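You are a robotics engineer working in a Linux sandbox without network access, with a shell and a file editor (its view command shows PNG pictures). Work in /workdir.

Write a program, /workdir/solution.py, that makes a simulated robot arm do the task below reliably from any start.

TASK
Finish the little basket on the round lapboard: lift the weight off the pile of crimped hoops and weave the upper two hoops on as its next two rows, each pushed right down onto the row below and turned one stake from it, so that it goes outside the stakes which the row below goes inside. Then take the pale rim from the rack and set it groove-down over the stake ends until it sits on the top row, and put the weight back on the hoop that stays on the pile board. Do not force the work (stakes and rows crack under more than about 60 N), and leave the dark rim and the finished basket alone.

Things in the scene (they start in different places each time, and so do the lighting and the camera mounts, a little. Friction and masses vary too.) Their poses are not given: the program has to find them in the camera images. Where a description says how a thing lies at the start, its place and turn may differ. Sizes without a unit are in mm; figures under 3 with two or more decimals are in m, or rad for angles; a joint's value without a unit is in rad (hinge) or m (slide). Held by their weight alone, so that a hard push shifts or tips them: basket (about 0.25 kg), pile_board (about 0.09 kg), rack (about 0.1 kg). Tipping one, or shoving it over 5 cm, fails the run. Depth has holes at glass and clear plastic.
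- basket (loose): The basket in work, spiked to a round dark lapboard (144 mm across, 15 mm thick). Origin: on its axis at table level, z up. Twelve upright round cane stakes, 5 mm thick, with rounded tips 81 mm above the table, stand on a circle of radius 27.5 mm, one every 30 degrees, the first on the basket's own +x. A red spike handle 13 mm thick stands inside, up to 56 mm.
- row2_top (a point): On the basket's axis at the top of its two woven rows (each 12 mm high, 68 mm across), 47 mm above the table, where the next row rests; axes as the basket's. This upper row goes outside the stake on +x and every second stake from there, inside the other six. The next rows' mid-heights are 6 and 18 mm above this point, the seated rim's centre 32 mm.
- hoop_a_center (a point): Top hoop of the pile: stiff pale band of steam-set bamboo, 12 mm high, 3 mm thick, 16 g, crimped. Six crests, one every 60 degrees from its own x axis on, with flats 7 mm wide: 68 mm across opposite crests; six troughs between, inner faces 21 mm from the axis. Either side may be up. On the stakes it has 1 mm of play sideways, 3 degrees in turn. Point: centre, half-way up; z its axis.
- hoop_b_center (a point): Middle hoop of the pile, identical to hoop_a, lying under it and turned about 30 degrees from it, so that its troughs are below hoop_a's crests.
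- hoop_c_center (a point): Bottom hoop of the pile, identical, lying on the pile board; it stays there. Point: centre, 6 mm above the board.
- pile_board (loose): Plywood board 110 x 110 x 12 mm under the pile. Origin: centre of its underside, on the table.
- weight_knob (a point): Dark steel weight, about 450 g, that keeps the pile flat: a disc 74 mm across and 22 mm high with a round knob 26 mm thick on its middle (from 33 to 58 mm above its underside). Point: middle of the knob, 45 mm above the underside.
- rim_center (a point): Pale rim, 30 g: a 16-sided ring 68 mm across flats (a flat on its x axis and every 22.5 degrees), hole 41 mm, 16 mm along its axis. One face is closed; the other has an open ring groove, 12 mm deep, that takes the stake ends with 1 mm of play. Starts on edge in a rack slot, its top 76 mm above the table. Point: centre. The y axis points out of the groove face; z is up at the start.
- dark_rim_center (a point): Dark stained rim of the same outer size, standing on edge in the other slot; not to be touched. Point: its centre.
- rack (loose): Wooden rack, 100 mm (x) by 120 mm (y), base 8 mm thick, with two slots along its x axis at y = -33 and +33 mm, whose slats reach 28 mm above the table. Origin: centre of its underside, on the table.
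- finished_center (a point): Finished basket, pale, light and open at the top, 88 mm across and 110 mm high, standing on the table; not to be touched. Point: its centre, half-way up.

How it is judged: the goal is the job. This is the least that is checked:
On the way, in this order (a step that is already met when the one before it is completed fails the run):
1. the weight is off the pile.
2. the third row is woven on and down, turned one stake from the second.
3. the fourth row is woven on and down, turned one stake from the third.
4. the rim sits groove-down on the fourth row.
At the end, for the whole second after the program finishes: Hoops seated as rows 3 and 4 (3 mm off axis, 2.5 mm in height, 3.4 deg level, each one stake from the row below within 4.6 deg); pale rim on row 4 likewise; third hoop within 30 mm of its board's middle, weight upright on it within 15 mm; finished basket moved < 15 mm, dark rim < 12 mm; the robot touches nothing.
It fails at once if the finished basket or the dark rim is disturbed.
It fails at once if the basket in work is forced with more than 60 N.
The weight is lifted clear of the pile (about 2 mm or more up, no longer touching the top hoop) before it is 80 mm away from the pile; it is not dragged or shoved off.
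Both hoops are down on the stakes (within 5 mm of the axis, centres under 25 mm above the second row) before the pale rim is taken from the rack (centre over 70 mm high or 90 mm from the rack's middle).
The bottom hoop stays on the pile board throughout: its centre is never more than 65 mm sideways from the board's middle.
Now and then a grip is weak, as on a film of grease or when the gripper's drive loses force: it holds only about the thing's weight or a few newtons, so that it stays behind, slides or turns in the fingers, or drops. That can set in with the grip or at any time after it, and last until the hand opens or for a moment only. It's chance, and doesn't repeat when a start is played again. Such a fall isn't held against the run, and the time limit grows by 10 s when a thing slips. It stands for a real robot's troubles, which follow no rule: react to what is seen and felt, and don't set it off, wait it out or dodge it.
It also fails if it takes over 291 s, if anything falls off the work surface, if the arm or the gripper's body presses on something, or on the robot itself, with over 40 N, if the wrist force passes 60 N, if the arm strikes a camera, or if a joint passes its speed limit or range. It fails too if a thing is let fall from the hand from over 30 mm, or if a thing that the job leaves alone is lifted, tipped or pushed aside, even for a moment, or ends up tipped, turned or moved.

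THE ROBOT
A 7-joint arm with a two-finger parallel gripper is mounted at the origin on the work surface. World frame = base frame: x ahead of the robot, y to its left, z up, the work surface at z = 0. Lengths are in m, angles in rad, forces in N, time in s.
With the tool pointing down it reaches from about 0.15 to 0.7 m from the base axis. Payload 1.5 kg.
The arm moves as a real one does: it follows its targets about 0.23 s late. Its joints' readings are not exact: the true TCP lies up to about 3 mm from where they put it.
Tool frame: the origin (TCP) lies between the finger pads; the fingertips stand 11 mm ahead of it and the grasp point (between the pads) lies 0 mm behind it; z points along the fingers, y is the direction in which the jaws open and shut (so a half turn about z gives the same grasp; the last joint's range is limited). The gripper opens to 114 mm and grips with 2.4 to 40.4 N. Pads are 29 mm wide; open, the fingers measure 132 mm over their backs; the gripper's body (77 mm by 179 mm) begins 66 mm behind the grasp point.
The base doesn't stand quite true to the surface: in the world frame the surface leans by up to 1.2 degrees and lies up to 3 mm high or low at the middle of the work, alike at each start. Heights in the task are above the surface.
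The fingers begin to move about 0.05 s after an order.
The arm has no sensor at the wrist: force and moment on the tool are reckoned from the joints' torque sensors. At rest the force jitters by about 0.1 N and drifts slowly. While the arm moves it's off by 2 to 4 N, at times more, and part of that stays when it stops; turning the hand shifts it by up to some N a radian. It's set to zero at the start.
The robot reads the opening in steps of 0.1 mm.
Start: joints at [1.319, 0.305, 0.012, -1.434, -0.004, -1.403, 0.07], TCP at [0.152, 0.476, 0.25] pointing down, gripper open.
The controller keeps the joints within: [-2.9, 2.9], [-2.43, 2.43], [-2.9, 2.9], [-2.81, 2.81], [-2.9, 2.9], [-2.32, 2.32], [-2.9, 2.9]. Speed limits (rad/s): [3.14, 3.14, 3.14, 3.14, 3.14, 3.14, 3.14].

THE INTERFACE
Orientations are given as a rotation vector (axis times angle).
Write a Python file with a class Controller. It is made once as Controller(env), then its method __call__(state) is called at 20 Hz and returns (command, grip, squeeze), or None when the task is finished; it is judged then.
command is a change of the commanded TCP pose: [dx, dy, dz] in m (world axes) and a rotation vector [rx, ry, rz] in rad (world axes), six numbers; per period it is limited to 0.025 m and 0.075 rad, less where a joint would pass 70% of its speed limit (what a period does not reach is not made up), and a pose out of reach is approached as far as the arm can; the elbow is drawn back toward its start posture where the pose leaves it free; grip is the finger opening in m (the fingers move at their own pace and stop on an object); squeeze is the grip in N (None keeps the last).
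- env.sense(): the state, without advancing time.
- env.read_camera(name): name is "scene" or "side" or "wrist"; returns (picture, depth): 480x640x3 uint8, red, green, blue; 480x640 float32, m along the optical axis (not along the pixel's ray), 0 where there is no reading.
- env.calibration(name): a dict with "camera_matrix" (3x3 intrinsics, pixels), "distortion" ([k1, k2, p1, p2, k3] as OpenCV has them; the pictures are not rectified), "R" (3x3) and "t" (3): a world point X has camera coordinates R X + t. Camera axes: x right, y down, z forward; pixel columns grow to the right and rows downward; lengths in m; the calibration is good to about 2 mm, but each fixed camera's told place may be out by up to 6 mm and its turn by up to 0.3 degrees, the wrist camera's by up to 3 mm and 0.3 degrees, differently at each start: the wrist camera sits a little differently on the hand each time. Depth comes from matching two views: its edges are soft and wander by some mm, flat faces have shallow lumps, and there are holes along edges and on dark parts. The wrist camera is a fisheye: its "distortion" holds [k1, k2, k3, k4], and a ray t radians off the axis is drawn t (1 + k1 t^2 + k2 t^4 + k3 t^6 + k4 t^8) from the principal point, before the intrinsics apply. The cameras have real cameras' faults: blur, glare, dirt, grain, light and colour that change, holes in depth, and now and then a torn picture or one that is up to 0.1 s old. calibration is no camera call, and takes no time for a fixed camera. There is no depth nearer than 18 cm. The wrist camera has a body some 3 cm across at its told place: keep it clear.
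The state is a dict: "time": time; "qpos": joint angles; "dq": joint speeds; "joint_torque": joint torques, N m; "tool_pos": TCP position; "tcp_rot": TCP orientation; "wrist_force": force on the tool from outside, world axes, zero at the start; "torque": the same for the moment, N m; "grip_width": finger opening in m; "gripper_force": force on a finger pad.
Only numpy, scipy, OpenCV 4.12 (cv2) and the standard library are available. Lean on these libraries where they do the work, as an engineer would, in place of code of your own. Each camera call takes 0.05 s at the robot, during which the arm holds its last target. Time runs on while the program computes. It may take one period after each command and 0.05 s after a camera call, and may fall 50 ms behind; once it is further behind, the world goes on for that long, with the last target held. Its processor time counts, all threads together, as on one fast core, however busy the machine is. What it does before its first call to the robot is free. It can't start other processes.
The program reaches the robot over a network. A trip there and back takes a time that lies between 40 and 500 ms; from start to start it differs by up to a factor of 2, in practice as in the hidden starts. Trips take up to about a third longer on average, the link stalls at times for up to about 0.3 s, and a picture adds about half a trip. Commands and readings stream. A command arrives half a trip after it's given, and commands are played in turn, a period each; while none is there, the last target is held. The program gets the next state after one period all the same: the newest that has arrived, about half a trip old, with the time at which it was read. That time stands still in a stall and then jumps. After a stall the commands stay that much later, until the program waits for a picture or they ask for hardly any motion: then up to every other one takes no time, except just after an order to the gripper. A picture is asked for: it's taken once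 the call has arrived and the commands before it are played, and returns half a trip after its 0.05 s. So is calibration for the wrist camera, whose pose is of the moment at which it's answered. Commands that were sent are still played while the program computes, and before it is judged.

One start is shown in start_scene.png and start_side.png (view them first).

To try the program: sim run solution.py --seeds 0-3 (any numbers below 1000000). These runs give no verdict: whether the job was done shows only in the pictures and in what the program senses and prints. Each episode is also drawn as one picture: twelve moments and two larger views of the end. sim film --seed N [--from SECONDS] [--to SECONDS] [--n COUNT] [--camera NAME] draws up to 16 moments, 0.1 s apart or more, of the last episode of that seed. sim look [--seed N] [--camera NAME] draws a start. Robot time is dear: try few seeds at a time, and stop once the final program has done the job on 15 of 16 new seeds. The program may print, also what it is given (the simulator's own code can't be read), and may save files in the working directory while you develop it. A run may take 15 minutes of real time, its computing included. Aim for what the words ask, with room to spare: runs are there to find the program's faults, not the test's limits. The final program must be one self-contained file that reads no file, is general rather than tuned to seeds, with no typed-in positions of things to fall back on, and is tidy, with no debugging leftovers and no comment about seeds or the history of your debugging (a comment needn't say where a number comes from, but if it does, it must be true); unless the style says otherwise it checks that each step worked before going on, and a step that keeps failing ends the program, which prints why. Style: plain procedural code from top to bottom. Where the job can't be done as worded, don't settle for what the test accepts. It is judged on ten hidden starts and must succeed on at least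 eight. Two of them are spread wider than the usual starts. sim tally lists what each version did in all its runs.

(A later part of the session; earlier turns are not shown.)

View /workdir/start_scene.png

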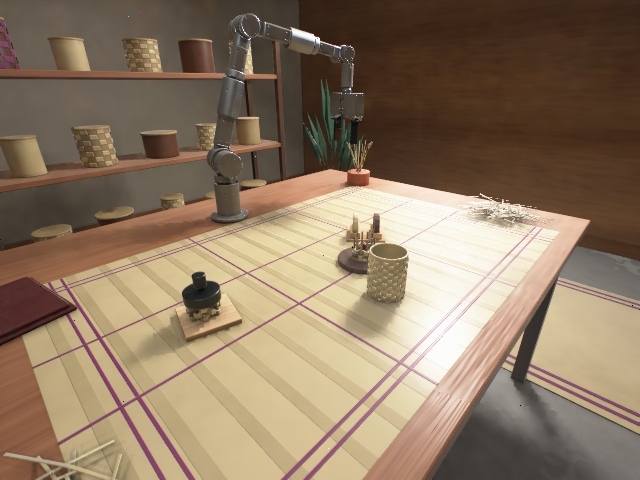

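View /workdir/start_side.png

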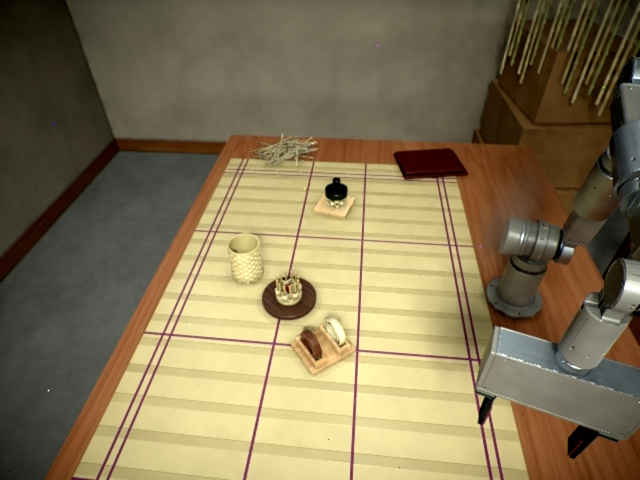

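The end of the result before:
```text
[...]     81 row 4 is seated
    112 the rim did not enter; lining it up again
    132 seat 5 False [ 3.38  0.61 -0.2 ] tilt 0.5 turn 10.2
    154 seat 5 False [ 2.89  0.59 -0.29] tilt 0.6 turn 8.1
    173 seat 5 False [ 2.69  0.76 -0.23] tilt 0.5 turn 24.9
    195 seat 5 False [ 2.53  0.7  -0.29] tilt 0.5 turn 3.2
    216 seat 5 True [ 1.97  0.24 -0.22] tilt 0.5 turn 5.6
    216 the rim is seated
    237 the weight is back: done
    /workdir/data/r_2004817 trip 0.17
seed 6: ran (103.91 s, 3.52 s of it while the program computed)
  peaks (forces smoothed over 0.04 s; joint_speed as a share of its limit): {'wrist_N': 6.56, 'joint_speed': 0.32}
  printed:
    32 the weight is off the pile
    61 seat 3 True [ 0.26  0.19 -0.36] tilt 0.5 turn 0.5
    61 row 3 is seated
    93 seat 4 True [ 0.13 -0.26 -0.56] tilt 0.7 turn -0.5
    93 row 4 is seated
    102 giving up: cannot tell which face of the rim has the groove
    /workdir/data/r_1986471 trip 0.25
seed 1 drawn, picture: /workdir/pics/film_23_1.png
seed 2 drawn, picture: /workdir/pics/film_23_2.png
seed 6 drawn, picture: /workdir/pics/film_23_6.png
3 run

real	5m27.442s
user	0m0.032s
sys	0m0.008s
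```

```bash
cd /workdir; cat data/r_1994848.txt | cut -c1-170; echo; sed -n '/row 4 is/,$p' data/r_2004817.txt | head -75| cut -c1-170; echo; sed -n '/row 4 is/,$p' data/r_1986471.txt
```

```text
   5.7    settle 0 1.4s [2.24 0.15 2.07] F [-3.5  2.   1.7] q [ 0.14  0.48 -0.19 -1.55  0.1  -1.12 -0.02] w 113.9 0
   6.0 [1] basket True [569.02 -18.43  -2.58] z[-0.   -0.01  1.  ] h39.4 (1290, 1570)
   9.3    settle 0 1.5s [-0.    0.02  0.03] F [-4.4  2.8  0.6] q [-0.49  0.54 -0.12 -1.37  0.07 -1.24  0.  ] w 113.9 0
   9.6 [2] rec weight 1 [ 500.54 -356.67   86.48] z[ 0.   -0.01  1.  ] h0.0 (1141, 1386) 11331
  10.9    settle 0 0.7s [ 0.03  0.06 -0.05] F [-2.3  2.3  0.8] q [-0.53  0.52 -0.06 -1.39  0.04 -1.23  0.03] w 113.9 0
  11.2 [3] rec weight 1 [ 500.98 -356.62   86.44] z[ 0.   -0.01  1.  ] h0.0 (1130, 1382) 11344
  13.3    settle 0 1.4s [ 0.41 -0.28 -0.11] F [-5.   3.   2.6] q [-0.59  0.64  0.04 -1.25 -0.01 -1.26 -0.03] w 60.0 0
  13.6 [4] rec weight 1 [ 501.21 -356.88   86.5 ] z[ 0.   -0.02  1.  ] h0.0 (1164, 1377) 11585
  15.5    settle 1 0.8s [-0.41  0.27  0.18] F [-3.9  0.8 -0.1] q [-0.6   0.67  0.05 -1.31 -0.02 -1.16 -0.03] w 60.0 0
  17.6    settle 0 0.9s [-0.37  0.27  0.03] F [-3.4  3.  -5.1] q [-0.61  0.66  0.06 -1.3  -0.03 -1.19 -0.03] w 25.2 40
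  17.9 [5] held weight [ 0.91 -0.3  -3.18] z[ 0. -0. -1.] h-30.0 share 0.99
  21.0    settle 0 1.7s [-0.46  0.44 -1.79] F [-3.7  1.8 -4.5] q [-0.77  0.63 -0.03 -1.5   0.03 -1.01  0.23] w 25.2 40
  21.3 [6] held weight [ 0.67 -0.15 -3.11] z[-0. -0. -1.] h-30.0 share 0.99
  23.3    settle 1 1.1s [ 0.31 -0.33  1.4 ] F [-4.1  5.1 -2.4] q [-0.79  0.65  0.   -1.52  0.01 -0.98  0.25] w 25.2 40
  26.4    settle 0 1.4s [ 0.25 -0.19  1.88] F [-2.5  3.1 -1.1] q [-0.81  0.46  0.03 -1.62 -0.   -1.06  0.07] w 113.9 0
  26.7 [7] rec weight 1 [ 380.51 -426.84   38.29] z[-0.   -0.01  1.  ] h-30.0 (1112, 1369) 16218
  26.7 ## the weight is off the pile
  28.3    settle 0 0.9s [ 0.03 -0.49  0.02] F [-2.5  2.9 -0.3] q [-0.63  0.55  0.09 -1.5  -0.04 -1.1   0.09] w 113.9 0
  28.6 [8] rec hoop 3 [ 500.05 -356.71   35.35] z[ 0.   -0.02  1.  ] h67.7 (1286, 1456) 3077
  30.2    settle 0 0.9s [-0.15 -0.19  0.02] F [-4.7  1.5 -0.3] q [-0.65  0.67  0.13 -1.33 -0.07 -1.16 -0.13] w 88.0 0
  30.5 [9] rec hoop 1 [ 500.18 -356.46   35.4 ] z[ 0.   -0.02  1.  ] h67.8 (1071, 1196) 3677
  33.3    settle 1 1.7s [-0.52  0.99 -0.69] F [-5.2  2.   1.5] q [-0.62  0.72  0.08 -1.37 -0.05 -1.07 -0.15] w 88.0 0
  35.5    settle 0 1.0s [ 0.26  0.46 -0.07] F [-4.   2.2  0.7] q [-0.61  0.71  0.07 -1.35 -0.04 -1.09 -0.15] w 67.7 20
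  35.8 [10] held hoop [ 0.13 -0.04  2.35] z[ 0. -0. -1.] h-90.0 share 0.77
  40.1    settle 0 2.2s [ 0.02 -0.02  0.04] F [-3.6  2.  -0.1] q [ 0.05  0.41  0.03 -1.67 -0.   -1.05  0.44] w 67.7 20
  40.5 [11] held hoop [ 0.11 -0.01  2.35] z[ 0.02 -0.   -1.  ] h-90.0 share 0.65
  40.5 [11] basket True [568.86 -18.62  -2.89] z[-0.   -0.01  1.  ] h39.6 (1456, 1760)
  43.2    settle 0 2.0s [-0.   -0.25 -0.01] F [-5.2  2.5 -1.2] q [ 0.    0.55  0.03 -1.5  -0.02 -1.07  0.39] w 67.7 20
  43.5 [12] held hoop [ 0.19 -0.01  2.21] z[ 0.01 -0.   -1.  ] h-90.0 share 0.74
  43.5 [12] basket True [568.92 -18.74  -2.71] z[-0.   -0.01  1.  ] h39.5 (1583, 1827)
  44.8    settle 0 0.8s [0.02 0.23 0.07] F [-3.3  1.9 -2.2] q [-0.    0.57  0.03 -1.49 -0.01 -1.08  0.39] w 67.7 20
  46.3    settle 1 0.6s [ 0.01 -0.38 -0.01] F [-5.2  1.  -0.1] q [-0.    0.57  0.03 -1.5  -0.01 -1.06  0.39] w 67.7 20
  46.5 [13] held hoop [0.14 0.01 2.37] z[ 0. -0. -1.] h-90.0 share 0.74
  48.9    settle 1 0.8s [ 0.51 -0.09  1.2 ] F [-3.7  2.6  6.8] q [ 0.    0.61  0.03 -1.53 -0.01 -1.    0.39] w 67.7 20
  53.0    settle 0 2.4s [ 0.08  0.04 -0.07] F [-3.2  1.8  0.5] q [-0.    0.45  0.03 -1.63 -0.01 -1.06  0.07] w 113.9 0
  53.4 [14] basket True [569.08 -18.88  -2.81] z[-0.   -0.01  1.  ] h39.4 (1077, 1843)
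  53.4 [14] rec hoop 3 [569.02 -18.81  49.96] z[ 0.   -0.02  1.  ] h129.4 (767, 910) 2078
  53.4 ## seat 3 True [ 0.55  0.19 -0.24] tilt 0.5 turn -0.0
  53.4 ## row 3 is seated
  56.7    settle 0 1.7s [-0.11 -0.05  0.01] F [-3.1  3.8 -0.3] q [-0.53  0.59 -0.05 -1.49  0.04 -1.07  0.02] w 113.9 0
  56.9 [15] rec hoop 3 [ 499.98 -356.59   23.67] z[-0.   -0.01  1.  ] h35.3 (1288, 1474) 3094
  59.8    settle 0 2.1s [ 0.01  0.02 -0.02] F [-3.3  3.7 -1.1] q [-0.57  0.69 -0.   -1.32  0.01 -1.13  0.38] w 88.0 0
  60.1 [16] rec hoop 1 [ 500.12 -356.79   23.7 ] z[ 0.   -0.01  1.  ] h35.7 (1102, 1236) 3874
  62.3    settle 1 1.1s [-0.06  0.08 -0.32] F [-3.9  3.1  1.6] q [-0.59  0.74  0.03 -1.37 -0.01 -1.04  0.39] w 88.0 0
  64.5    settle 0 0.9s [-0.03  0.05 -0.06] F [-3.2  3.  -0.1] q [-0.6   0.72  0.05 -1.36 -0.02 -1.07  0.4 ] w 67.9 4
  64.8 [17] held hoop [ 0.2  -0.03  1.69] z[ 0.  0. -1.] h-90.0 share 0.77
  66.3    settle 1 0.9s [ 0.05 -0.08  0.09] F [-4.2  2.  -0. ] q [-0.6   0.74  0.05 -1.37 -0.03 -1.04  0.4 ] w 67.9 4
  66.3 ## the grip on the hoop is poor
  70.6    settle 0 2.6s [ 0.12 -0.08  0.06] F [-3.9  1.3  0.2] q [-0.61  0.57  0.06 -1.51 -0.03 -1.07  0.08] w 113.9 0
  70.9 [18] rec hoop 3 [ 500.33 -356.81   23.58] z[ 0.   -0.02  1.  ] h35.6 (884, 1003) 3169
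  73.2    settle 0 1.6s [ 0.51 -0.37 -0.27] F [-4.3  3.   2.5] q [-0.59  0.69  0.03 -1.32 -0.01 -1.14  0.39] w 88.0 0
  73.6 [19] rec hoop 1 [ 500.14 -356.57   23.39] z[-0.   -0.02  1.  ] h35.8 (1108, 1243) 3902
  75.7    settle 1 1.0s [-0.57  0.38  0.33] F [-2.9  4.1  0.7] q [-0.6   0.73  0.05 -1.37 -0.02 -1.04  0.39] w 88.0 0
  77.8    settle 0 1.0s [-0.61  0.43  0.24] F [-4.7  2.9 -0.4] q [-0.6   0.72  0.05 -1.37 -0.02 -1.07  0.39] w 67.7 20
  78.0 [20] held hoop [ 1.11 -0.03  2.68] z[ 0.01  0.   -1.  ] h-90.0 share 0.76
  79.5    settle 1 1.0s [ 0.08 -0.14  0.15] F [-1.5  3.7 -0.2] q [-0.6   0.73  0.05 -1.37 -0.03 -1.04  0.4 ] w 67.9 2
  79.5 ## the grip on the hoop is poor
  83.0    settle 0 1.7s [-0.77  0.52  0.38] F [-3.5  2.7 -0.9] q [-0.62  0.57  0.07 -1.51 -0.03 -1.07  0.08] w 113.9 0
  83.3 [21] rec hoop 3 [ 501.21 -357.64   23.94] z[-0.   -0.01  1.  ] h95.8 (886, 1016) 3187
  85.6    settle 0 1.5s [ 1.17 -0.88 -0.49] F [-4.3  4.1 -0.2] q [-0.59  0.69  0.04 -1.32 -0.01 -1.14  0.38] w 88.0 0
  85.9 [22] rec hoop 1 [ 501.17 -357.52   23.69] z[-0.   -0.01  1.  ] h96.1 (1084, 1214) 3789
  87.9    settle 1 0.8s [-0.35  0.31  0.23] F [-4.5  3.8  2.6] q [-0.6   0.74  0.05 -1.37 -0.02 -1.04  0.39] w 88.0 0
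  90.0    settle 0 0.9s [-0.38  0.34  0.11] F [-3.8  4.7 -0.3] q [-0.61  0.72  0.05 -1.36 -0.02 -1.06  0.39] w 67.7 20
  90.3 [23] held hoop [ 0.47 -0.03  2.78] z[ 0.01 -0.02 -1.  ] h-150.0 share 0.76
  94.0    settle 0 1.8s [0.01 0.01 0.04] F [-1.6 -0.   0.4] q [-0.13  0.39  0.15 -1.71 -0.03 -1.05 -0.14] w 67.5 20
  94.3 [24] held hoop [ 0.67 -0.06  7.4 ] z[ 0.01 -0.02 -1.  ] h-150.0 share 0.62
  94.3 [24] basket True [569.08 -18.66  -2.93] z[-0.   -0.01  1.  ] h39.6 (1255, 1568)
  96.1    settle 0 0.9s [0.03 0.03 0.05] F [-2.9 -1.5 -1.4] q [-0.07  0.54  0.11 -1.49 -0.03 -1.11 -0.13] w 67.5 20
  96.4 [25] held hoop [ 0.5  -0.02  7.81] z[ 0. -0. -1.] h-150.0 share 0.72
  96.4 [25] basket True [569.08 -18.77  -2.84] z[-0.   -0.01  1.  ] h39.4 (1326, 1559)
  98.7    settle 0 1.9s [-0.07 -0.04 -0.09] F [-2.5 -1.1  0.1] q [-0.03  0.56  0.07 -1.48 -0.02 -1.1  -0.13] w 67.5 20
 100.1    settle 1 0.7s [ 0.02 -0.01  0.13] F [-1.5 -0.6 -1.4] q [-0.02  0.57  0.05 -1.49 -0.02 -1.08 -0.13] w 67.5 20
 100.4 [26] held hoop [ 0.55 -0.06  7.72] z[ 0. -0. -1.] h-150.0 share 0.73
 102.3    settle 1 0.8s [ 0.24 -0.1   0.77] F [-2.6  1.   3.8] q [-0.01  0.59  0.04 -1.51 -0.01 -1.04 -0.14] w 67.5 20
 105.3    settle 0 1.2s [0.   0.26 0.04] F [-2.5  0.8 -0.7] q [ 0.04  0.45 -0.02 -1.6   0.02 -1.09  0.05] w 113.9 0
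 105.5 [27] basket True [569.17 -19.02  -2.72] z[-0.   -0.01  1.  ] h40.2 (885, 1600)
 105.5 [27] rec hoop 3 [569.18 -19.36  61.82] z[ 0.01 -0.01  1.  ] h-140.9 (885, 1046) 2385
 105.5 ## seat 4 True [ 0.27 -0.16 -0.46] tilt 0.5 turn -1.1
 105.5 ## row 4 is seated
 108.7    settle 0 1.7s [-0.02 -0.29 -0.02] F [-1.8  0.8  0.8] q [ 0.53  0.33  0.08 -1.73 -0.02 -1.07  0.09] w 113.9 0
 110.4    settle 0 0.8s [ 0.28 -0.22  0.06] F [-1.2  0.5 -0.2] q [ 0.7   0.4   0.07 -1.65 -0.02 -1.09  0.3 ] w 113.9 0
 110.7 closed (np.float64(0.16326530612244897), np.float64(1.0))
 113.0    settle 0 1.2s [-0.28  0.34 -0.02] F [-0.2  0.7 -0.3] q [ 0.35  0.32 -0.05 -1.77  0.03 -1.05 -0.19] w 113.9 0
 113.2 closed (np.float64(0.9897959183673469), np.float64(-1.0))
 115.4    settle 0 1.5s [-0.6  -0.48 -0.51] F [-1.2  0.1 -0.1] q [ 0.55  0.37 -0.01 -1.78  0.01 -0.99  0.06] w 113.9 0
 115.7 [31] rec rim 2 None (958, 1087) 2250
 117.1    settle 0 0.8s [0.66 0.35 0.38] F [-0.   2.9 -0.6] q [ 0.57  0.32 -0.02 -1.77  0.02 -1.05  0.05] w 113.9 0
 117.4 [32] rec rim 12 [463.55 241.56  41.45] z[ 0.24 -0.97  0.  ] h-166.2 (968, 1135) 3463
 119.6    settle 0 1.2s [0.01 0.06 0.09] F [-2.4  1.4 -0.3] q [ 0.74  0.41  0.02 -1.64 -0.   -1.09  0.28] w 113.9 0
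 120.0 closed (np.float64(0.19387755102040816), np.float64(-1.0))
 122.5    settle 0 1.6s [ 0.01 -0.1   0.01] F [-1.6 -1.3  0.8] q [ 0.36  0.32 -0.07 -1.77  0.04 -1.05 -0.2 ] w 113.9 0
 122.8 closed (np.float64(0.9897959183673469), np.float64(1.0))
 128.1    settle 0 2.1s [-0.05  0.04 -0.05] F [-1.8  2.2 -0.1] q [-0.06  0.61  0.13 -1.67  0.77 -1.18  0.94] w 90.0 0
 128.4 [35] rec rim 1 [464.29 241.94  41.75] z[ 0.25 -0.97 -0.01] h-165.6 (1132, 1316) 7182
 130.8    settle 1 1.2s [-0.03  0.01 -0.21] F [-2.9  3.1  0.8] q [-0.06  0.65  0.22 -1.7   0.76 -1.08  0.98] w 90.0 0
 133.0    settle 0 0.9s [-0.15  0.03  0.05] F [-4.1  3.  -0.1] q [-0.07  0.63  0.24 -1.7   0.75 -1.09  1.01] w 67.7 25
 133.3 [36] held rim [ 3.8  -0.03  6.98] z[ 0.72  0.   -0.69] h90.0 share 0.67
 137.3    settle 0 1.2s [ 0.12  0.02 -0.07] F [-3.9  6.3 -1.9] q [ 0.71  0.75 -0.22 -1.49 -0.62 -1.29  2.21] w 67.7 25
 137.6 [37] held rim [ 3.53 -0.17  6.94] z[ 0.71  0.   -0.71] h90.0 share 0.77
 137.6 [37] basket True [568.68 -19.6   -1.65] z[-0.   -0.01  1.  ] h40.1 (1428, 1770)
 140.4    settle 0 2.0s [ 0.17 -0.06  0.15] F [-2.8  6.7 -1.6] q [ 0.57  0.72 -0.26 -1.59 -0.67 -1.11  2.14] w 67.7 25
 140.7 [38] held rim [ 3.2  -0.14  7.42] z[ 0.71  0.   -0.7 ] h90.0 share 0.76
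 140.7 [38] basket True [568.83 -19.76  -1.83] z[-0.   -0.01  1.  ] h40.0 (1451, 1728)
 142.1    settle 0 0.9s [-0.08  0.32 -0.17] F [-2.7  7.  -1.4] q [ 0.57  0.73 -0.26 -1.59 -0.67 -1.11  2.15] w 67.7 25
 143.6    settle 1 0.8s [-0.01 -0.55  0.31] F [-3.1  6.6 -2.4] q [ 0.57  0.74 -0.26 -1.6  -0.67 -1.09  2.17] w 67.7 25
 143.9 [39] held rim [ 3.43 -0.15  6.97] z[ 0.72  0.   -0.7 ] h90.0 share 0.77
 145.3    settle 1 0.7s [ 0.25 -0.52  0.94] F [-5.5  6.6  2.7] q [ 0.57  0.75 -0.26 -1.6  -0.68 -1.08  2.17] w 67.7 25
 150.8    settle 0 1.7s [-0.11 -0.27  0.03] F [-4.3  1.5  1. ] q [-0.05  0.41  0.1  -1.6  -0.03 -1.13  0.09] w 113.9 0
 151.1 [40] basket True [570.22 -21.08  -3.04] z[-0.   -0.01  1.  ] h33.8 (694, 1040)
 151.1 [40] rec rim 2 [569.27 -20.31  75.79] z[ 0.   -0.01  1.  ] h-171.1 (1114, 1337) 9761
 151.1 ## seat 5 True [ 1.75 -0.18 -0.18] tilt 0.3 turn 5.1
 151.1 ## the rim is seated
 154.6    settle 0 1.8s [ 0.08 -0.03  0.05] F [-4.2  3.5  0.6] q [-0.54  0.6  -0.03 -1.5   0.03 -1.04  0.03] w 113.9 0
 154.8 [41] rec hoop 3 [ 500.01 -356.53   11.95] z[ 0.   -0.02  1.  ] h63.9 (871, 1002) 3125
 156.8    settle 0 1.2s [-0.05  0.06 -0.  ] F [-3.1  4.1 -0. ] q [-0.74  0.48 -0.07 -1.6   0.05 -1.07  0.02] w 113.9 0
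 157.1 [42] rec weight 1 [ 380.43 -427.14   38.44] z[-0.   -0.01  1.  ] h-30.0 (1131, 1385) 16136
 160.1    settle 0 2.4s [ 0.05 -0.04  0.02] F [-2.4  2.8 -0.3] q [-0.78  0.6  -0.01 -1.46  0.02 -1.09  0.24] w 60.0 0
 160.6 [43] rec weight 1 [ 380.74 -427.36   38.5 ] z[-0.   -0.02  1.  ] h-30.0 (1179, 1391) 15844
 162.6    settle 1 0.8s [ 0.02 -0.02  0.04] F [-5.4  3.6 -0.3] q [-0.8   0.65  0.01 -1.51  0.01 -0.99  0.25] w 60.0 0
 164.8    settle 0 1.1s [ 0.08 -0.09 -0.01] F [-5.2  4.7 -5.2] q [-0.81  0.63  0.03 -1.5  -0.   -1.02  0.26] w 25.2 40
 165.1 [44] held weight [ 0.22 -0.05 -3.24] z[-0. -0. -1.] h-30.0 share 0.77
 167.4    settle 0 1.2s [-0.07  0.06 -0.01] F [-4.2  2.7 -5.8] q [-0.65  0.67  0.14 -1.35 -0.08 -1.14  0.01] w 25.2 40
 167.7 [45] held weight [ 0.44 -0.13 -3.32] z[ 0. -0. -1.] h-30.0 share 0.77
 169.2    settle 1 0.6s [ 0.09 -0.02  1.07] F [-3.4  2.2  1. ] q [-0.63  0.68  0.1  -1.36 -0.06 -1.1  -0.  ] w 25.2 40
 171.9    settle 0 1.0s [-0.03  0.02 -0.07] F [-3.8  2.7  1.1] q [-0.59  0.53  0.04 -1.45 -0.01 -1.17  0.07] w 113.9 0
 172.2 [46] rec weight 1 [ 499.1  -356.8    62.83] z[-0.   -0.01  1.  ] h0.0 (1100, 1343) 10907
 172.2 ## the weight is back: done

  81.2 ## row 4 is seated
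  83.1    settle 0 0.8s [ 0.27 -0.31  0.03] F [-0.7 -1.4 -1.7] q [ 0.56  0.33  0.11 -1.72 -0.03 -1.08  0.1 ] w 113.9 0
  85.2    settle 0 1.1s [-0.26  0.34  0.07] F [ 0.4 -1.  -2.4] q [ 0.66  0.6   0.12 -1.32 -0.07 -1.21  0.17] w 113.9 0
  85.5 closed (np.float64(0.1836734693877551), np.float64(-1.0))
  87.6    settle 0 1.1s [-0.52  0.85  0.  ] F [-0.3 -0.7 -0.7] q [ 0.62  0.2  -0.03 -1.93  0.02 -1.   -0.03] w 113.9 0
  87.9 closed (np.float64(0.5102040816326531), np.float64(1.0))
  90.1    settle 0 1.6s [ 0.49 -0.8  -0.05] F [-1.9 -1.3  0.5] q [ 0.67  0.43  0.   -1.68  0.01 -1.02  0.06] w 113.9 0
  90.4 [26] rec rim 2 [456.52 319.34  41.8 ] z[-0.57 -0.82 -0.01] h145.4 (1277, 1453) 4667
  94.3    settle 0 2.0s [-0.02 -0.08 -0.04] F [-0.7 -1.3 -0.7] q [ 0.55  0.36  0.05 -1.86  0.17 -0.63 -0.5 ] w 90.0 0
  94.6 [27] rec rim 1 [456.29 319.59  41.89] z[-0.56 -0.83 -0.01] h145.8 (1276, 1473) 4466
  96.7    settle 1 1.0s [-0.36 -0.24 -0.25] F [ 1.1 -2.6 -0.2] q [ 0.58  0.45  0.04 -1.86  0.2  -0.53 -0.52] w 90.0 0
  98.9    settle 0 1.0s [ 0.12 -0.08  0.05] F [-0.9 -1.4 -0. ] q [ 0.59  0.44  0.02 -1.85  0.2  -0.57 -0.52] w 67.7 25
  99.2 [28] held rim [1.77 0.47 4.27] z[-0.95 -0.   -0.31] h-90.0 share 0.53
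 105.8    settle 0 1.9s [-0.09  0.09 -0.01] F [-1.4 -0.9  0.1] q [-0.71  0.88  0.28 -1.44  0.78 -1.68  0.77] w 67.7 25
 106.1 [29] held rim [2.4  0.43 3.54] z[-0.95 -0.   -0.31] h-90.0 share 0.61
 106.1 [29] basket True [475.34  73.07  -1.94] z[-0.   -0.01  1.  ] h35.2 (1324, 1600)
 108.7    settle 0 1.4s [ 0.03 -0.01  0.01] F [-2.2  0.1  0. ] q [-0.63  0.82  0.36 -1.64  0.85 -1.47  0.74] w 67.7 25
 109.0 [30] held rim [2.56 0.55 3.32] z[-0.95 -0.   -0.31] h-90.0 share 0.6
 109.0 [30] basket False [475.34  73.07  -1.94] z[-0.   -0.01  1.  ] h35.2 (326, 400)
 110.3    settle 0 0.8s [ 0.1  -0.02  0.07] F [-2.8  0.3 -0.8] q [-0.63  0.83  0.37 -1.64  0.84 -1.45  0.73] w 67.7 25
 111.7    settle 1 0.6s [ 0.06 -1.1  -0.08] F [-1.6 -0.9 -0.8] q [-0.64  0.85  0.37 -1.64  0.84 -1.44  0.72] w 67.7 25
 112.0 [31] held rim [-3.19  1.84  4.7 ] z[-0.9  -0.   -0.44] h-90.0 share 0.45
 112.0 ## the rim did not enter; lining it up again
 115.5    settle 0 2.1s [-0.02 -0.   -0.01] F [-1.6 -0.7 -1.4] q [-0.78  0.88  0.39 -1.45  0.73 -1.64  0.81] w 67.7 25
 115.9 [32] held rim [2.26 0.41 3.84] z[-0.95 -0.   -0.31] h-90.0 share 0.64
 115.9 [32] basket True [475.03  75.02  -1.94] z[-0.   -0.01  1.  ] h35.5 (1311, 1600)
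 118.5    settle 0 1.4s [-0.63  0.34 -0.26] F [-3.3  0.1 -0.8] q [-0.66  0.82  0.41 -1.65  0.83 -1.45  0.75] w 67.7 25
 118.8 [33] held rim [2.54 0.5  3.34] z[-0.95 -0.   -0.31] h-90.0 share 0.61
 118.8 [33] basket False [475.03  75.02  -1.94] z[-0.   -0.01  1.  ] h35.5 (338, 400)
 120.8    settle 0 1.6s [ 0.56 -0.3   0.1 ] F [-3.2 -0.8  0.4] q [-0.64  0.84  0.39 -1.64  0.83 -1.44  0.74] w 67.7 25
 121.7    settle 0 0.7s [ 0.4  -0.18  0.15] F [-3.3  0.2  0.2] q [-0.64  0.84  0.39 -1.64  0.83 -1.45  0.74] w 67.7 25
 122.7    settle 0 0.7s [-0.35  0.17 -0.08] F [-0.8  0.   2. ] q [-0.64  0.83  0.39 -1.64  0.83 -1.45  0.74] w 67.7 25
 124.6    settle 1 1.1s [-0.05  0.   -0.15] F [-0.9 -2.9 -1.5] q [-0.64  0.85  0.38 -1.64  0.83 -1.44  0.73] w 67.7 25
 124.9 [34] held rim [1.79 0.37 4.51] z[-0.95 -0.   -0.31] h-90.0 share 0.55
 126.4    settle 1 0.7s [-0.04  0.3   0.44] F [-1.7 -1.5 -1.1] q [-0.64  0.86  0.38 -1.64  0.83 -1.43  0.72] w 67.7 25
 131.8    settle 0 1.7s [-0.13  0.05  0.  ] F [-0.1 -0.3  0.4] q [ 0.08  0.22  0.17 -1.88 -0.03 -1.04  0.11] w 113.9 0
 132.3 [35] basket True [476.62  73.96  -2.55] z[-0.   -0.01  1.  ] h26.7 (725, 1058)
 132.3 [35] rec rim 2 [474.16  75.73  76.27] z[ 0.   -0.01  1.  ] h6.9 (1127, 1327) 9691
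 132.3 ## seat 5 False [ 3.38  0.61 -0.2 ] tilt 0.5 turn 10.2
 134.8    settle 0 0.9s [ 0.1  -0.05  0.08] F [ 0.6 -1.   0.5] q [ 0.16  0.34  0.08 -1.72 -0.02 -1.07  0.12] w 90.0 0
 135.1 [36] rec rim 1 [474.29  76.    76.43] z[ 0.   -0.01  1.  ] h5.2 (1149, 1348) 9774
 137.8    settle 1 1.5s [-0.98 -0.2  -0.67] F [-0.3  0.4  0. ] q [ 0.22  0.41  0.01 -1.77  0.   -0.96  0.13] w 90.0 0
 139.9    settle 0 0.9s [-0.04  0.03 -0.03] F [-1.7 -1.9 -1.1] q [ 0.23  0.4  -0.01 -1.76  0.01 -0.99  0.12] w 67.7 25
 140.2 [37] held rim [0.16 0.14 5.36] z[-0. -0. -1.] h-0.0 share 0.74
 142.4    settle 0 1.1s [ 0.03 -0.06 -0.07] F [ 0.6 -3.6 -1.3] q [ 0.31  0.24 -0.06 -1.91  0.03 -0.98  0.29] w 67.7 25
 142.7 [38] held rim [0.24 0.2  5.08] z[ 0.  0. -1.] h-0.0 share 0.73
 142.7 [38] basket True [474.78  75.38  -2.29] z[-0.   -0.01  1.  ] h35.0 (1534, 1874)
 144.6    settle 0 1.1s [-0.04  0.3   0.05] F [-1.6  0.1 -1.9] q [ 0.24  0.38 -0.02 -1.75  0.02 -1.    0.12] w 67.7 25
 144.9 [39] held rim [0.16 0.18 5.39] z[ 0. -0. -1.] h-0.0 share 0.74
 144.9 [39] basket True [475.01  75.71  -2.31] z[-0.   -0.01  1.  ] h35.2 (1468, 1720)
 146.3    settle 0 1.0s [ 0.09 -0.32  0.05] F [-0.3 -1.4 -0. ] q [ 0.23  0.39 -0.02 -1.76  0.03 -0.98  0.11] w 67.7 25
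 147.3    settle 0 0.7s [-0.02 -0.2  -0.06] F [-0.3 -1.3 -0.1] q [ 0.23  0.39 -0.02 -1.76  0.03 -0.98  0.11] w 67.7 25
 148.7    settle 1 0.6s [-0.03  0.23  0.07] F [-2.  -1.  -0.9] q [ 0.24  0.4  -0.02 -1.77  0.03 -0.96  0.11] w 67.7 25
 149.0 [40] held rim [0.19 0.16 5.33] z[ 0. -0. -1.] h-0.0 share 0.73
 150.5    settle 1 0.7s [-0.08  0.16  1.16] F [-3.  -2.5  5.2] q [ 0.24  0.41 -0.03 -1.77  0.03 -0.95  0.11] w 67.7 25
 153.2    settle 0 0.9s [-0.02  0.05 -0.02] F [ 0.6 -2.4  0.5] q [ 0.26  0.25 -0.04 -1.84  0.02 -1.04  0.05] w 113.9 0
 153.5 [41] basket True [476.49  73.63  -2.36] z[-0.   -0.01  1.  ] h28.2 (728, 1081)
 153.5 [41] rec rim 2 [474.22  74.93  76.36] z[ 0.   -0.01  1.  ] h6.3 (1109, 1326) 9720
 153.5 ## seat 5 False [ 2.89  0.59 -0.29] tilt 0.6 turn 8.1
 155.8    settle 0 0.8s [-0.07  0.21  0.09] F [-1.8 -0.9  2.2] q [ 0.24  0.36 -0.03 -1.71  0.02 -1.08  0.09] w 90.0 0
 156.2 [42] rec rim 1 [474.45  75.37  76.46] z[ 0.   -0.01  1.  ] h7.6 (1147, 1351) 9792
 158.1    settle 1 0.8s [ 0.12 -0.08 -0.  ] F [ 0.7 -0.7 -0.4] q [ 0.24  0.41 -0.02 -1.77  0.02 -0.96  0.07] w 90.0 0
 160.2    settle 0 0.9s [-0.01 -0.02 -0.09] F [-0.3 -1.3 -0.7] q [ 0.24  0.4  -0.03 -1.75  0.02 -0.99  0.07] w 67.8 25
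 160.6 [43] held rim [0.1  0.12 5.2 ] z[-0. -0. -1.] h-0.0 share 0.77
 162.6    settle 0 1.0s [ 0.06 -0.08 -0.01] F [-0.9 -1.6 -2. ] q [ 0.31  0.24 -0.07 -1.91  0.04 -0.98  0.25] w 67.8 25
 162.8 [44] held rim [0.12 0.2  5.09] z[-0. -0. -1.] h-0.0 share 0.72
 162.8 [44] basket True [472.9   75.12  -2.24] z[-0.   -0.01  1.  ] h34.9 (1542, 1875)
 164.6    settle 0 0.9s [-0.04  0.2   0.08] F [-1.  -1.9 -1. ] q [ 0.24  0.38 -0.03 -1.75  0.03 -1.    0.11] w 67.8 25
 165.0 [45] held rim [0.   0.19 5.39] z[-0.   -0.01 -1.  ] h-0.0 share 0.74
 165.0 [45] basket True [473.11  75.36  -2.33] z[-0.   -0.01  1.  ] h35.0 (1481, 1721)
 166.4    settle 0 0.9s [ 0.1  -0.07  0.03] F [-1.9 -0.   0.3] q [ 0.24  0.39 -0.03 -1.76  0.03 -0.98  0.1 ] w 67.8 25
 167.9    settle 1 0.6s [-0.07  0.03 -0.02] F [-0.5 -3.  -0.7] q [ 0.24  0.4  -0.03 -1.77  0.03 -0.96  0.1 ] w 67.8 25
 168.2 [46] held rim [0.08 0.15 5.26] z[-0.   -0.01 -1.  ] h-0.0 share 0.75
 169.7    settle 1 0.7s [-0.01 -0.13  1.2 ] F [-1.4 -1.3  5.3] q [ 0.24  0.41 -0.03 -1.78  0.03 -0.95  0.1 ] w 67.8 25
 172.5    settle 0 1.0s [-0.06 -0.2  -0.1 ] F [-0.3 -2.3 -1.2] q [ 0.26  0.24 -0.04 -1.85  0.02 -1.04  0.05] w 113.9 0

  92.6 ## row 4 is seated
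  96.5    settle 0 2.1s [ 0.29 -0.04 -0.  ] F [-0.5 -2.9  1. ] q [-0.57  0.72  0.03 -1.1  -0.01 -1.32  0.06] w 113.9 0
  99.2    settle 0 1.6s [ 0.3  -0.34 -0.17] F [ 0.7 -3.8  0.5] q [-0.68  0.79  0.09 -0.97 -0.05 -1.39 -0.04] w 113.9 0
  99.8 closed (np.float64(0.3163265306122449), np.float64(-1.0))
 102.0    settle 0 1.3s [-0.32  0.2   0.08] F [ 0.5 -3.8 -0.8] q [-0.4   0.51  0.05 -1.45 -0.01 -1.19  0.21] w 113.9 0
 102.4 closed (np.float64(0.3469387755102041), np.float64(1.0))
 102.4 ## giving up: cannot tell which face of the rim has the groove
```

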